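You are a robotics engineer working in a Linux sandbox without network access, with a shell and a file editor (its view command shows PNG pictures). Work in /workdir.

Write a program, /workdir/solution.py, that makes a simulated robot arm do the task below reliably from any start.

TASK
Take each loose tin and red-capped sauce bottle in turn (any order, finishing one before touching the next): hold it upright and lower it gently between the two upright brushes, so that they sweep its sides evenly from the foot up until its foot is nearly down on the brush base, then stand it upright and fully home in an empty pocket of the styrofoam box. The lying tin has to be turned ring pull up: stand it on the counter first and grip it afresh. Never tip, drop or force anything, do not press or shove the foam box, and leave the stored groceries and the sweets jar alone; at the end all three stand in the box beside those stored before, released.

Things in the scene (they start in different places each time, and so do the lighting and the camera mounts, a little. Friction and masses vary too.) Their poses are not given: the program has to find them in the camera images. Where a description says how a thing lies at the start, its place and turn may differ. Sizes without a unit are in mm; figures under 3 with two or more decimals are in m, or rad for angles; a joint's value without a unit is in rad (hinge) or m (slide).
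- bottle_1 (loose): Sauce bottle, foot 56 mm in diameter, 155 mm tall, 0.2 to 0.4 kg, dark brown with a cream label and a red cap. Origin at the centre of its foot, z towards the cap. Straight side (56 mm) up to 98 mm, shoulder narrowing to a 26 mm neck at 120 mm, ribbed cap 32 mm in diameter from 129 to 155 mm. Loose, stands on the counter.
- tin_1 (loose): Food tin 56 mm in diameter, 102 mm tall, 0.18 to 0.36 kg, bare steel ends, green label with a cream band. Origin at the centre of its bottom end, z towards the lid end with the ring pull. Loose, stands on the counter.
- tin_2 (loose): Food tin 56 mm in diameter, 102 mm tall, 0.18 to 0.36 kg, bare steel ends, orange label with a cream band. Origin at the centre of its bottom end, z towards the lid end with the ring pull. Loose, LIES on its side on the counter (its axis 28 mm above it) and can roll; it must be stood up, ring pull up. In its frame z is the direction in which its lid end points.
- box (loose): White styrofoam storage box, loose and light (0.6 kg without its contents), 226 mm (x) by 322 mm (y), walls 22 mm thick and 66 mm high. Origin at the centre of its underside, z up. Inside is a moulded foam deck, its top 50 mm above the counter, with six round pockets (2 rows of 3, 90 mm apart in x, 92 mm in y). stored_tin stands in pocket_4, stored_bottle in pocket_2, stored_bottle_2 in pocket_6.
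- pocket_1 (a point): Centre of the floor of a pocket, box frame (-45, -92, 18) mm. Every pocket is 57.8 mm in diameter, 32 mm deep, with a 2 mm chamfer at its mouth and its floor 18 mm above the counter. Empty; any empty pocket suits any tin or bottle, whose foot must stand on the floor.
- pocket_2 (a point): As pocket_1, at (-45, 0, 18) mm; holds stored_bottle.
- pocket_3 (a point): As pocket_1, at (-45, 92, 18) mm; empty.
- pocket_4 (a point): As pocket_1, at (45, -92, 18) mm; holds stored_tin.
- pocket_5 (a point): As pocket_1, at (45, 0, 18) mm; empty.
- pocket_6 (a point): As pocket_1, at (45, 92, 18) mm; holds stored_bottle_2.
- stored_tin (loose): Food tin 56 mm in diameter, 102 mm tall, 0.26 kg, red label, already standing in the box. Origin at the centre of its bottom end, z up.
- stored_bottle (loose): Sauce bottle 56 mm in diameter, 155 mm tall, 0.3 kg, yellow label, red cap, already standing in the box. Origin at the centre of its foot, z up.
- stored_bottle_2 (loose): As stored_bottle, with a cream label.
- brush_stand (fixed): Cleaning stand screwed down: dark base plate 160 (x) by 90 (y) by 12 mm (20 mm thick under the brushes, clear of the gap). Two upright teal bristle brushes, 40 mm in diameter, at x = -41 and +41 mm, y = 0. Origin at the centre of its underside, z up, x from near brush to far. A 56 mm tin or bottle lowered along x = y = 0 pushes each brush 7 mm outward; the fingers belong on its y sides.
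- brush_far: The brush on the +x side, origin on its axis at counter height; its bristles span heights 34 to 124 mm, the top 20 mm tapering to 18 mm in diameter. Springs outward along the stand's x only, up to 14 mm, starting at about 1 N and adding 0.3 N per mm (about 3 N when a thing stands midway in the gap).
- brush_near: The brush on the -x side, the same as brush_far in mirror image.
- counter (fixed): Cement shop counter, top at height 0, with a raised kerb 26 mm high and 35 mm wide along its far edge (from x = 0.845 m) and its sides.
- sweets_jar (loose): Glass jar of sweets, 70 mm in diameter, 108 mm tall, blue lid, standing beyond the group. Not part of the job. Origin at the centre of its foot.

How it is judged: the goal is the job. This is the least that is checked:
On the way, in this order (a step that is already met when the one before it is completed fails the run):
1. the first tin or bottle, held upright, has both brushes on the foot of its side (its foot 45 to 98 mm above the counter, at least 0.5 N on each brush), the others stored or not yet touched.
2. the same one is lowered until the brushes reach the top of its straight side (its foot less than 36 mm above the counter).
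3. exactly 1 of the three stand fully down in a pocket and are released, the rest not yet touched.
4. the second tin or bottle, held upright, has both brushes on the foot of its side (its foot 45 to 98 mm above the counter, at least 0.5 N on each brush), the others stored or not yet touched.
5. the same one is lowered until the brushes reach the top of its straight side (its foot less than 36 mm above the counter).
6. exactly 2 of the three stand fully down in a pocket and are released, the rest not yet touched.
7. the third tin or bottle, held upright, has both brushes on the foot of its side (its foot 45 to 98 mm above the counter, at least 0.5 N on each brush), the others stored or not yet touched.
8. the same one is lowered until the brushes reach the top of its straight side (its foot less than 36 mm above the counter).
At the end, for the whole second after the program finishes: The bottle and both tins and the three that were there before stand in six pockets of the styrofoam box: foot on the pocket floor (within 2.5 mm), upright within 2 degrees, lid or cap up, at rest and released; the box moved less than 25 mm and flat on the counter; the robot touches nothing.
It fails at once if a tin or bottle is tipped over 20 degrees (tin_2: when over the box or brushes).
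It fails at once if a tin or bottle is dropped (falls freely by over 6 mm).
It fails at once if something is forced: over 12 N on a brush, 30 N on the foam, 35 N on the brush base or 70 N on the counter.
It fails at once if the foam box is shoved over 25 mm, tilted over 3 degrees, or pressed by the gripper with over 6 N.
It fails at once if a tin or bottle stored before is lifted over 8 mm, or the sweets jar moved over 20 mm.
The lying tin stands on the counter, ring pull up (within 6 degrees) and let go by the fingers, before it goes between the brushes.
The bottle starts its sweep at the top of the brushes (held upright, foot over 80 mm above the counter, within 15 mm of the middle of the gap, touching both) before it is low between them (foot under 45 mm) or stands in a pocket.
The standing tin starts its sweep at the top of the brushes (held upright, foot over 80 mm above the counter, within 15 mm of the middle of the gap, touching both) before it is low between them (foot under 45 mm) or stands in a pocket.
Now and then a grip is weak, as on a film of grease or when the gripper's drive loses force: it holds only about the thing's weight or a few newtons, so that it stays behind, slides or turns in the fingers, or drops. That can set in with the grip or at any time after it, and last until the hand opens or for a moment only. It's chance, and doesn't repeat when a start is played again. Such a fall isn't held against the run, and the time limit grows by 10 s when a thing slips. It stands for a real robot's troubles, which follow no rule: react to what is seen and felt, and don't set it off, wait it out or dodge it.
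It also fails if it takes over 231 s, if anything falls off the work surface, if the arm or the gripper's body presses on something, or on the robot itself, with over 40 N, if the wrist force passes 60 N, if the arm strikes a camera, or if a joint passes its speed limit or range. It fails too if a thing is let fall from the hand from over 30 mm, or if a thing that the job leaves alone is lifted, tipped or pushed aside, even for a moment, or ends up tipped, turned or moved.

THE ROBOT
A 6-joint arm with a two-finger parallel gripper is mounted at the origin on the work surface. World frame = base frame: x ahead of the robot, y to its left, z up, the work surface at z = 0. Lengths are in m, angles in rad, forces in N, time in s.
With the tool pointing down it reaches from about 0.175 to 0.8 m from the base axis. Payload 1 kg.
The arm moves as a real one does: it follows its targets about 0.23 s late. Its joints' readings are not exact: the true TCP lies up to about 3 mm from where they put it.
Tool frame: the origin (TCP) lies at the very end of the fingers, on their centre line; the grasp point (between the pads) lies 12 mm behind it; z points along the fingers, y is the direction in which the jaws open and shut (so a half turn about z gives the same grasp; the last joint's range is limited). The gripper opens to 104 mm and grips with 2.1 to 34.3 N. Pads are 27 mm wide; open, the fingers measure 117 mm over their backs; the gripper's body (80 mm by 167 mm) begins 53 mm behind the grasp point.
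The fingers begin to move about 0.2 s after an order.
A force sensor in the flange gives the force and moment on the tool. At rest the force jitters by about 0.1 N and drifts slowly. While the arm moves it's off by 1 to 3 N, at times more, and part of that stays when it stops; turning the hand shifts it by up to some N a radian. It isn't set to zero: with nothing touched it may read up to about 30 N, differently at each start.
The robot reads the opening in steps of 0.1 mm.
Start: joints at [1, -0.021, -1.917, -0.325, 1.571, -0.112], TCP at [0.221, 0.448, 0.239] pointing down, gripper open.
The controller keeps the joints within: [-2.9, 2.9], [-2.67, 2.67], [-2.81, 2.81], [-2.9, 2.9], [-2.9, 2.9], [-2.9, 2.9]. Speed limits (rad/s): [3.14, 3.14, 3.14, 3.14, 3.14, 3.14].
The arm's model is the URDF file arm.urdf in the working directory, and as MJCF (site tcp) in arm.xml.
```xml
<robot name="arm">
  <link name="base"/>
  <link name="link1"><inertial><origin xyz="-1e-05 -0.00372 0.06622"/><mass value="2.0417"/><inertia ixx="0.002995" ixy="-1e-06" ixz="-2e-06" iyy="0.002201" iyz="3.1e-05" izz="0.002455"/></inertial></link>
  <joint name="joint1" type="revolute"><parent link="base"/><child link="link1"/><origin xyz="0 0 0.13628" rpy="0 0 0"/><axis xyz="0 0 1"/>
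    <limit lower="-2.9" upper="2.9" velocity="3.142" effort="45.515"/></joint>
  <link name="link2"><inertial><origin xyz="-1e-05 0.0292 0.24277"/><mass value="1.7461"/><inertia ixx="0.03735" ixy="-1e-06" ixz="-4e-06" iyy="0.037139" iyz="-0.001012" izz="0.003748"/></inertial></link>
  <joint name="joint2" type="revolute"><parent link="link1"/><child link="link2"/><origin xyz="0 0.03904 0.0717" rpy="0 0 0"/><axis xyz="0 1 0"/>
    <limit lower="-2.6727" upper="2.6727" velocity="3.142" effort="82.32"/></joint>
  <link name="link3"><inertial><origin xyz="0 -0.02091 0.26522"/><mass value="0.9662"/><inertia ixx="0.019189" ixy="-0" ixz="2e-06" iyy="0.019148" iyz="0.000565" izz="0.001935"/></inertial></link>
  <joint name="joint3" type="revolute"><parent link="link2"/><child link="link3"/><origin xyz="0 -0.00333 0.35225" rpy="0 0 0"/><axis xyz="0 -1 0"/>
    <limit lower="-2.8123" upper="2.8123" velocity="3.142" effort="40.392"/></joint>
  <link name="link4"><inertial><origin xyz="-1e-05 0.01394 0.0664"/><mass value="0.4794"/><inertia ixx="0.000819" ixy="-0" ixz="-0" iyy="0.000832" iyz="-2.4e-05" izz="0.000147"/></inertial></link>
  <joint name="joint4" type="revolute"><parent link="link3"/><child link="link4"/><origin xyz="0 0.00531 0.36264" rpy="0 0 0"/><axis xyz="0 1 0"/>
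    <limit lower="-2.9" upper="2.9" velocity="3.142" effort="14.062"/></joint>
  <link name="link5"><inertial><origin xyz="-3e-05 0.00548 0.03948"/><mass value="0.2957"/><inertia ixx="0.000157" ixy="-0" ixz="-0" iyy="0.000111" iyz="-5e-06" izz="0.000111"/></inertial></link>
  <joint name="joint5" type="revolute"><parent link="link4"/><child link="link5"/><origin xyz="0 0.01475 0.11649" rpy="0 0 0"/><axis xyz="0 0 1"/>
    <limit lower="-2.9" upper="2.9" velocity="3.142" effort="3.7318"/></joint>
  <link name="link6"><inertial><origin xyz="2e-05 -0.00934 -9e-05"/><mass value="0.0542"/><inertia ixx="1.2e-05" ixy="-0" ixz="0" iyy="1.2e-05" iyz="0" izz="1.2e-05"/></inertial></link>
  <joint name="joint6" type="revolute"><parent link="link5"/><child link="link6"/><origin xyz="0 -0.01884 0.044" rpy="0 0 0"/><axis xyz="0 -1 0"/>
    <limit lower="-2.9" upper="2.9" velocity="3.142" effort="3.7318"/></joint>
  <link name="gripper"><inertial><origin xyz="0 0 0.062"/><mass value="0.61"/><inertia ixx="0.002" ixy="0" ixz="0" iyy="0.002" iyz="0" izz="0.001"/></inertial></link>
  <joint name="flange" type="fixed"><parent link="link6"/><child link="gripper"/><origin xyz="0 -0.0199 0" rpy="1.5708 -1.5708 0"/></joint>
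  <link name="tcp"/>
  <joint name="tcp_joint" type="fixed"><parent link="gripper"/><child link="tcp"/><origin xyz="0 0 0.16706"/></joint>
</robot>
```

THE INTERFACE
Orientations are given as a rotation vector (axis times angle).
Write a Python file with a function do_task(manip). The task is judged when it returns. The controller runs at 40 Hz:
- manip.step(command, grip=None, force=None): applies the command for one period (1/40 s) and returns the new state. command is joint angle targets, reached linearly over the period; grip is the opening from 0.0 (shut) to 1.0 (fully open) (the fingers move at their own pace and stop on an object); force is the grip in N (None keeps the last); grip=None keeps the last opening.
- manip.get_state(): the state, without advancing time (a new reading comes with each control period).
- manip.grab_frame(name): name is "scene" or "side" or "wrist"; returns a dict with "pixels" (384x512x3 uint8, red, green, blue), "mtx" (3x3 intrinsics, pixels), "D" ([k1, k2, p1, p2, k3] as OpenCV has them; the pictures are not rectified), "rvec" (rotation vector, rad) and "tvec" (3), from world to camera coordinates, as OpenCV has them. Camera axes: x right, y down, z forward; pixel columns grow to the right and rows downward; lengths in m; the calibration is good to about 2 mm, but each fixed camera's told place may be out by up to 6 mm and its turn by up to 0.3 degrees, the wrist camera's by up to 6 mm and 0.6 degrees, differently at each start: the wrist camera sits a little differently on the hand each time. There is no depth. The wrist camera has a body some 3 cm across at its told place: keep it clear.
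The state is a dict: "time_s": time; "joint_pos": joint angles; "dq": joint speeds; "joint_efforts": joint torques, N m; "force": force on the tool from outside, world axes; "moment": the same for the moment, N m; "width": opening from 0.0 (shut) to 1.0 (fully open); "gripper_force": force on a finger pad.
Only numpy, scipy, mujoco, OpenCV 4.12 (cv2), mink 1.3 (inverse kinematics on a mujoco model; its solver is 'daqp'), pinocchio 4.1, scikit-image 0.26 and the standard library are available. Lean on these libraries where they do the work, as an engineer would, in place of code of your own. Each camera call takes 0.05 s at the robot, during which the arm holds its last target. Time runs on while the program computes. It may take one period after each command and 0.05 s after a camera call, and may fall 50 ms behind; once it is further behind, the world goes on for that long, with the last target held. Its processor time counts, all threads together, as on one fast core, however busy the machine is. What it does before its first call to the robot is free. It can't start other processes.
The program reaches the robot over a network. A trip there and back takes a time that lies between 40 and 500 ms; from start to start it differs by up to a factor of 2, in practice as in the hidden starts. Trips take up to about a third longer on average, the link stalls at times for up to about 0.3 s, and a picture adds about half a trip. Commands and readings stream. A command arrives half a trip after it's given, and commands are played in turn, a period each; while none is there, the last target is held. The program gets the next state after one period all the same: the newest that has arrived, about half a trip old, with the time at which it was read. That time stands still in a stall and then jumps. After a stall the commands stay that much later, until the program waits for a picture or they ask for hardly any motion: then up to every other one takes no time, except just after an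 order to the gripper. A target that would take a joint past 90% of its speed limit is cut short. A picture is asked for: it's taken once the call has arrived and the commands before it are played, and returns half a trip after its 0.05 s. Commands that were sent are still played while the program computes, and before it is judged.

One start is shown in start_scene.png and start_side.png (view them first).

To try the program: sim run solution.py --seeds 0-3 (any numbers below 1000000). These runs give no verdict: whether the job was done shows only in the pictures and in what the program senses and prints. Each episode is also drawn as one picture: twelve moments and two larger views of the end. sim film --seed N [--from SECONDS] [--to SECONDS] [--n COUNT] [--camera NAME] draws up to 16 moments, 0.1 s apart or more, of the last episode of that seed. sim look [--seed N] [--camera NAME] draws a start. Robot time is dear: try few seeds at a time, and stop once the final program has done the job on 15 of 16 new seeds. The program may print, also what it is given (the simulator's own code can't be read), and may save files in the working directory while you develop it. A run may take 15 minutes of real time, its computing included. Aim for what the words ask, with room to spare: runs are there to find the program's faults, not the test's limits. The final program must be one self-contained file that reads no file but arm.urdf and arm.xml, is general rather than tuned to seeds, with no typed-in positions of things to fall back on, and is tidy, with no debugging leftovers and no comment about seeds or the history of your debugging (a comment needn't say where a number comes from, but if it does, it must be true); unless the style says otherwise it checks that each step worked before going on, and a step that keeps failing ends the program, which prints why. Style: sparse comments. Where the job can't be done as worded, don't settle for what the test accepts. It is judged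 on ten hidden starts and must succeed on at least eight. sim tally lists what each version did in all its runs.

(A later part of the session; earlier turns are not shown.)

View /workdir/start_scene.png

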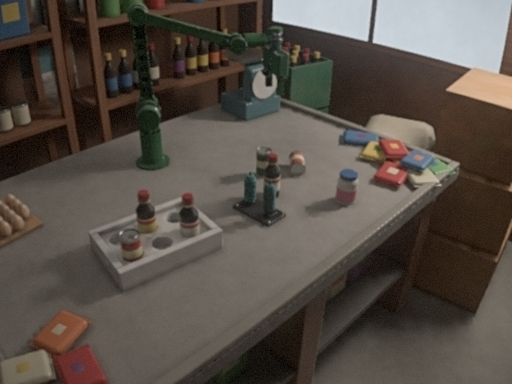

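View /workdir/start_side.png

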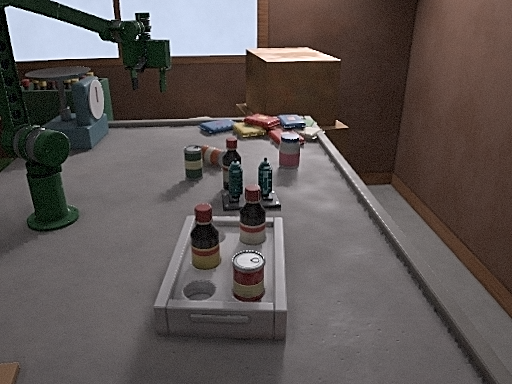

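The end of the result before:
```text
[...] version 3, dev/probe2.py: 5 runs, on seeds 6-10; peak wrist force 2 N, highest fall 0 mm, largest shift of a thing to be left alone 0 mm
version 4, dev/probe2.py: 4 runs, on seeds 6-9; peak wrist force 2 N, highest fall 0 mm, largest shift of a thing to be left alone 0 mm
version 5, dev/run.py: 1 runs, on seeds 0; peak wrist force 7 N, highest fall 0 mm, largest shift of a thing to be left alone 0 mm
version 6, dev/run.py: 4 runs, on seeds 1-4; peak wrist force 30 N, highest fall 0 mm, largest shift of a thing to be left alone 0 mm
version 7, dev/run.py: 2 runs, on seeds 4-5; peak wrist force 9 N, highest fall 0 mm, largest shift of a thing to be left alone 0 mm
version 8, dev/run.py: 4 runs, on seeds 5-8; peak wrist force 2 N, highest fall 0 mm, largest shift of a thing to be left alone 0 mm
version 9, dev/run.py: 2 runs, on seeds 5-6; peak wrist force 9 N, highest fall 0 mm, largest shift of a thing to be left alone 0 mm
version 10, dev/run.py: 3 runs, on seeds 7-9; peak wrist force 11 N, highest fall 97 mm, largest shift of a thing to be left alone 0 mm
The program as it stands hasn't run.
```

```bash
cd /workdir; sed -n 312,372p dev/part1.py; cat dev/trace.py; cat dev/replay.py; ls -la . dev data pics | head -120
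```

```text


def search(name, pictures, lying=False, allowed=None):
    """The few places on the counter that best fit a thing's colours, as (score, pose)."""
    colour = {"box": RED, "stand": TEAL, "jar": BLUE, "bottle": RED, "tin_1": GREEN, "tin_2": ORANGE}[name]
    anchor = {"box": POCKETS[2] + 0.155 * UP, "stand": (BRUSH_X, 0, 0.11), "jar": 0.108 * UP,
              "bottle": 0.148 * UP}.get(name, 0.078 * UP)
    rest = (pose(RADIUS * UP, pitch=np.pi / 2) if lying else pose())
    rest[:2, 3] -= apply(rest, anchor)[:2]
    yaws = np.arange(0, 2 * np.pi, np.pi / 18 if name == "box" else np.pi / 8) if lying or name not in (*HEIGHT, "jar") else [0.0]

    def placed(xya):
        T = np.tile(np.eye(4), (len(xya), 1, 1))
        T[:, :3, :3] = Rotation.from_euler("z", xya[:, 2:]).as_matrix()
        T[:, :2, 3] = xya[:, :2]
        return T @ rest

    def score(xya):
        right, seen = colour_match(name, placed(xya), pictures)
        return np.where(allowed(placed(xya)[:, :3, 3]) if allowed else True, right - 0.3 * seen, -np.inf)

    cell = 0.012 if len(yaws) > 1 else 0.006
    cells = np.mgrid[COUNTER[0, 0]:COUNTER[1, 0]:cell, COUNTER[0, 1]:COUNTER[1, 1]:cell].reshape(2, -1).T
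    hits = 0.0
    for picture in pictures:
        index = picture.index(picture.project(np.c_[cells, np.full(len(cells), apply(rest, anchor)[2])]))
        hits = hits + picture.colours[colour][index] * picture.free[index]
    xya = np.array([(*cells[i], yaw) for i in np.argsort(-hits)[:max(500, 4000 // len(yaws))] if hits[i] > 0.3 for yaw in yaws]).reshape(-1, 3)
    scores, found = score(xya) if len(xya) else np.zeros(0), []
    moves = np.unique(np.mgrid[-1:2, -1:2, -1:2].reshape(3, -1).T * [1, 1, 15 * (len(yaws) > 1)], axis=0)
    while len(found) < 4 and np.isfinite(scores).any():
        best = xya[scores.argmax()]
        scores[norm(xya[:, :2] - best[:2], axis=1) < 0.04] = -np.inf
        for step in (0.008, 0.008, 0.006, 0.004, 0.002, 0.001):
            trials = score(best + step * moves)
            best = best + step * moves[trials.argmax()]
        found.append((trials.max(), placed(best[None])[0]))
    return found


# ---------------------------------------------------------------- kinematics and solids

THINGS = ("box", "stand", "jar", *HEIGHT)


def solids_of(name):
    """(type, size, position) of the shapes that make up a thing."""
    def post(r, z0, z1, at=(0, 0, 0)):
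        return mujoco.mjtGeom.mjGEOM_CYLINDER, (r, (z1 - z0) / 2, 0), np.add(at, (z0 + z1) / 2 * UP)

    def block(x, y, z, at=(0, 0)):
        return mujoco.mjtGeom.mjGEOM_BOX, (x, y, z / 2), (*at, z / 2)

    def item(kind, at=(0, 0, 0)):
        if kind == "bottle":
            return [post(RADIUS, 0, 0.1, at), post(0.022, 0.1, 0.11, at), post(0.016, 0.11, 0.155, at)]
        return [post(RADIUS, 0, 0.102, at)]

    if name == "box":
        walls = [block(0.011, 0.161, 0.066, (s * 0.102, 0)) for s in (-1, 1)]
        walls += [block(0.113, 0.011, 0.066, (0, s * 0.15)) for s in (-1, 1)]
import sys,pickle; sys.path.insert(0,'dev')
from lib import *
np.set_printoptions(precision=1,suppress=True,linewidth=250)
m=Model()
for k in sys.argv[1:]:
    L=pickle.load(open('data/r_%s.pkl'%k,'rb')); F=L['fits']; S=[c for c in L['calls'] if c[0]=='step']
    for name in HEIGHT:
        fs=[f for f in F if f['held']==name and 'box' in f['names']]
        if not fs: continue
        f=fs[-1]; rows=[]
        for c in S:
            if c[1]['time_s']>f['t']:
                if c[3]: break
                T=m.fk(c[1]['joint_pos']+f['offsets']); rows.append(np.r_[(T@f['poses'][name])[2,3]*1e3,c[1]['force']@T[:3,:3]*(1,1,-1)])
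        r=np.array(rows); r[:,1:]-=r[:8,1:].mean(0); b=[r[(r[:,0]>z)&(r[:,0]<=z+2)] for z in range(52,17,-2)]
        print(k,name,'z 53,51..17')
        for j in (1,2,3): print('   ','xyz'[j-1],np.array([x[np.abs(x[:,j]).argmax(),j] if len(x) else 0 for x in b]))
import sys,pickle; sys.path.insert(0,'dev')
from off1 import *
np.set_printoptions(precision=2,suppress=True,linewidth=200,legacy='1.25')
m=Model(); ims=[]
for si in sys.argv[1:]:
    L=pickle.load(open('data/r_%s.pkl'%si,'rb')); F=L['fits']
    tm=inv(m.fk(L['calls'][0][1]['joint_pos']))@Picture(F[0]['frame'],.1).told; tr=Tracker(m,tm); last=None
    for f in F:
        names=[n for n in f['names'] if n in('box','stand','pads')]
        p=Picture(f['frame'],f['width']); p.q=f['q']; tr.held=f['held']
        for n,T in f['poses'].items():
            if n in ('box','stand') and n not in tr.poses and n in names: tr.put(n,T,.006,.05)
            elif n in HEIGHT and not (n==f['held'] and n in f['names']): tr.poses[n]=T
        if not names: continue
        if f['held'] and 'box' in names:
            if last!=f['held']: tr.loosen('box',[.001,.001,0,0,0,.003])
            r=tr.update(p,names); tool=tr.tool(p.q); T=tool@tr.poses[f['held']]; pk={'bottle':3,'tin_1':1,'tin_2':5}[f['held']]
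            old=nudged(m.fk(f['q']+f['offsets']),f['sag'][:3],f['sag'][3:])@f['poses'][f['held']]
            e=(apply(tr.poses['box'],POCKETS[pk])-T[:3,3])@tool[:3,:3]; e0=(apply(f['poses']['box'],POCKETS[pk])-old[:3,3])@tool[:3,:3]
            print(si,f['held'],'%.2f'%r['box'],'new-old',(e-e0)*1e3,tr.sag*1e3)
            if last==f['held']: ims.append(overlay(tr,p,1))
            last=f['held']
        else: tr.update(p,names)
    print(tr.offsets*1e3)
mont(ims,4,'pics/a.png')
.:
total 616
drwxr-xr-x  5 agent agent   4096 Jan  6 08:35 .
drwxr-xr-x 23 root  root    4096 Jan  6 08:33 ..
-rw-r--r--  1 agent agent   3043 Jan  1  1970 arm.urdf
-rw-r--r--  1 agent agent   2084 Jan  1  1970 arm.xml
drwxr-xr-x  2 agent agent   4096 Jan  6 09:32 data
drwxr-xr-x  3 agent agent   4096 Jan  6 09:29 dev
drwxr-xr-x  2 agent agent   4096 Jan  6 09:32 pics
-rw-r--r--  1 agent agent 274894 Jan  1  1970 start_scene.png
-rw-r--r--  1 agent agent 319612 Jan  1  1970 start_side.png

data:
total 454124
drwxr-xr-x 2 agent agent     4096 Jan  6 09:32 .
drwxr-xr-x 5 agent agent     4096 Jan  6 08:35 ..
-rw-r--r-- 1 agent agent  5316025 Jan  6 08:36 p1_0_3218.pkl
-rw-r--r-- 1 agent agent  5316025 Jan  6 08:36 p1_1_289.pkl
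-rw-r--r-- 1 agent agent  5316025 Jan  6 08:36 p1_2_2855.pkl
-rw-r--r-- 1 agent agent  5316025 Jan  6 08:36 p1_3_935.pkl
-rw-r--r-- 1 agent agent  5316025 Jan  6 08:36 p1_4_1399.pkl
-rw-r--r-- 1 agent agent  5316025 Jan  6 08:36 p1_5_7633.pkl
-rw-r--r-- 1 agent agent  7678529 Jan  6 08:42 p2_0.pkl
-rw-r--r-- 1 agent agent  7678529 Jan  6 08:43 p2_1.pkl
-rw-r--r-- 1 agent agent  7678529 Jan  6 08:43 p2_2.pkl
-rw-r--r-- 1 agent agent  7678529 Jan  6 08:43 p2_3.pkl
-rw-r--r-- 1 agent agent 26287379 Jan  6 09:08 r_0.pkl
-rw-r--r-- 1 agent agent 17983477 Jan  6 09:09 r_1.pkl
-rw-r--r-- 1 agent agent 10963202 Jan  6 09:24 r_10.pkl
-rw-r--r-- 1 agent agent 31753734 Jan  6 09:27 r_11.pkl
-rw-r--r-- 1 agent agent 52065700 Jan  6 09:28 r_12.pkl
-rw-r--r-- 1 agent agent 20973496 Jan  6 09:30 r_13.pkl
-rw-r--r-- 1 agent agent 38457845 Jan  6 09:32 r_14.pkl
-rw-r--r-- 1 agent agent 47804059 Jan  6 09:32 r_15.pkl
-rw-r--r-- 1 agent agent 26450685 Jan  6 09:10 r_2.pkl
-rw-r--r-- 1 agent agent 26441662 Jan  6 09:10 r_3.pkl
-rw-r--r-- 1 agent agent 26397872 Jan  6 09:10 r_4.pkl
-rw-r--r-- 1 agent agent 15152387 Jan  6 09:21 r_5.pkl
-rw-r--r-- 1 agent agent 28844270 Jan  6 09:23 r_6.pkl
-rw-r--r-- 1 agent agent 10773562 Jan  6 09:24 r_7.pkl
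-rw-r--r-- 1 agent agent 11011916 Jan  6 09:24 r_8.pkl
-rw-r--r-- 1 agent agent 10999387 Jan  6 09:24 r_9.pkl

dev:
total 328
drwxr-xr-x 3 agent agent  4096 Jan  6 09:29 .
drwxr-xr-x 5 agent agent  4096 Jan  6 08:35 ..
-rw-r--r-- 1 agent agent  3105 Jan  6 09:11 ba.py
-rw-r--r-- 1 agent agent  3881 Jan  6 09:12 ba2.py
-rw-r--r-- 1 agent agent  1108 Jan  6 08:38 cls.py
-rw-r--r-- 1 agent agent   862 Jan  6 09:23 cover.py
-rw-r--r-- 1 agent agent   166 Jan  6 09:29 faults.json
-rw-r--r-- 1 agent agent   161 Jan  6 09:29 go.sh
-rw-r--r-- 1 agent agent 63107 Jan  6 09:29 lib.py
drwxr-xr-x 5 agent agent  4096 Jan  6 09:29 lock
-rw-r--r-- 1 agent agent   322 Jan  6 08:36 mont.py
-rw-r--r-- 1 agent agent  1820 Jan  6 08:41 off1.py
-rw-r--r-- 1 agent agent  1829 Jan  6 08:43 off2.py
-rw-r--r-- 1 agent agent   909 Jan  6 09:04 off3.py
-rw-r--r-- 1 agent agent   518 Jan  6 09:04 off4.py
-rw-r--r-- 1 agent agent 32243 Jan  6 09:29 part1.py
-rw-r--r-- 1 agent agent 30864 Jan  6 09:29 part2.py
-rw-r--r-- 1 agent agent  1496 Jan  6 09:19 plantest.py
-rw-r--r-- 1 agent agent   916 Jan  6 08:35 probe0.py
-rw-r--r-- 1 agent agent  1849 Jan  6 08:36 probe1.py
-rw-r--r-- 1 agent agent 25749 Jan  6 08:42 probe2.py
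-rw-r--r-- 1 agent agent  1611 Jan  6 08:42 probe2_tail.py
-rw-r--r-- 1 agent agent  1484 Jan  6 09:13 replay.py
-rw-r--r-- 1 agent agent 65706 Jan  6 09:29 run.py
-rw-r--r-- 1 agent agent   771 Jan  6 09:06 show.py
-rw-r--r-- 1 agent agent  1822 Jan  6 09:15 slip.py
-rw-r--r-- 1 agent agent  1195 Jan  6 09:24 spottest.py
-rw-r--r-- 1 agent agent  2599 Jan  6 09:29 tail.py
-rw-r--r-- 1 agent agent   899 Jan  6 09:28 trace.py
-rw-r--r-- 1 agent agent  1618 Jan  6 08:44 unw.py
-rw-r--r-- 1 agent agent  1313 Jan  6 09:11 zoom.py

pics:
total 103448
drwxr-xr-x 2 agent agent    4096 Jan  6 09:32 .
drwxr-xr-x 5 agent agent    4096 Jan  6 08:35 ..
-rw-r--r-- 1 agent agent  972020 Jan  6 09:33 a.png
-rw-r--r-- 1 agent agent 7867847 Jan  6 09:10 b.png
-rw-r--r-- 1 agent agent 4143702 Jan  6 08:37 c.png
-rw-r--r-- 1 agent agent 2975551 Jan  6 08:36 d.png
-rw-r--r-- 1 agent agent 1868294 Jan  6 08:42 film_12_10.png
-rw-r--r-- 1 agent agent 1867911 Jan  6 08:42 film_12_6.png
-rw-r--r-- 1 agent agent 1870739 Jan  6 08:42 film_12_7.png
-rw-r--r-- 1 agent agent 1898123 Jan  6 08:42 film_12_8.png
-rw-r--r-- 1 agent agent 1797520 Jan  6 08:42 film_12_9.png
-rw-r--r-- 1 agent agent 1947957 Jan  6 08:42 film_13_6.png
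-rw-r--r-- 1 agent agent 1934670 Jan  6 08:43 film_16_7.png
-rw-r--r-- 1 agent agent 1952729 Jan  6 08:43 film_16_8.png
-rw-r--r-- 1 agent agent 1935263 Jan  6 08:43 film_16_9.png
-rw-r--r-- 1 agent agent 2016143 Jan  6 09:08 film_17_0.png
-rw-r--r-- 1 agent agent 1313245 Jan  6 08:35 film_1_0.png
-rw-r--r-- 1 agent agent 1988439 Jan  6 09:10 film_21_1.png
-rw-r--r-- 1 agent agent 2042293 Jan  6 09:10 film_21_2.png
-rw-r--r-- 1 agent agent 1965015 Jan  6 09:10 film_21_3.png
-rw-r--r-- 1 agent agent 1917857 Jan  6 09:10 film_21_4.png
-rw-r--r-- 1 agent agent 1989934 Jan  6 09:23 film_23_4.png
-rw-r--r-- 1 agent agent 1887629 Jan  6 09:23 film_23_5.png
-rw-r--r-- 1 agent agent 1885918 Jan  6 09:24 film_27_5.png
-rw-r--r-- 1 agent agent 1964463 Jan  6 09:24 film_27_6.png
-rw-r--r-- 1 agent agent 1933641 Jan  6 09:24 film_27_7.png
-rw-r--r-- 1 agent agent 1932110 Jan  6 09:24 film_27_8.png
-rw-r--r-- 1 agent agent 1998309 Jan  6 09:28 film_29_5.png
-rw-r--r-- 1 agent agent 2039105 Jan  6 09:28 film_29_6.png
-rw-r--r-- 1 agent agent 1988064 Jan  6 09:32 film_32_7.png
-rw-r--r-- 1 agent agent 1992238 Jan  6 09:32 film_32_8.png
-rw-r--r-- 1 agent agent 1873921 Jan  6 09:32 film_32_9.png
-rw-r--r-- 1 agent agent 1814402 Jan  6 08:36 film_7_0.png
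-rw-r--r-- 1 agent agent 1740566 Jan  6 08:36 film_7_1.png
-rw-r--r-- 1 agent agent 1801721 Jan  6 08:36 film_7_2.png
-rw-r--r-- 1 agent agent 1791622 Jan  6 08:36 film_7_3.png
-rw-r--r-- 1 agent agent 1831424 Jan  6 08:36 film_7_4.png
-rw-r--r-- 1 agent agent 1761039 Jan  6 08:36 film_7_5.png
-rw-r--r-- 1 agent agent  273405 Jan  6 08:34 look_1.png
-rw-r--r-- 1 agent agent  270578 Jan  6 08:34 look_2.png
-rw-r--r-- 1 agent agent  280826 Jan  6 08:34 look_3.png
```

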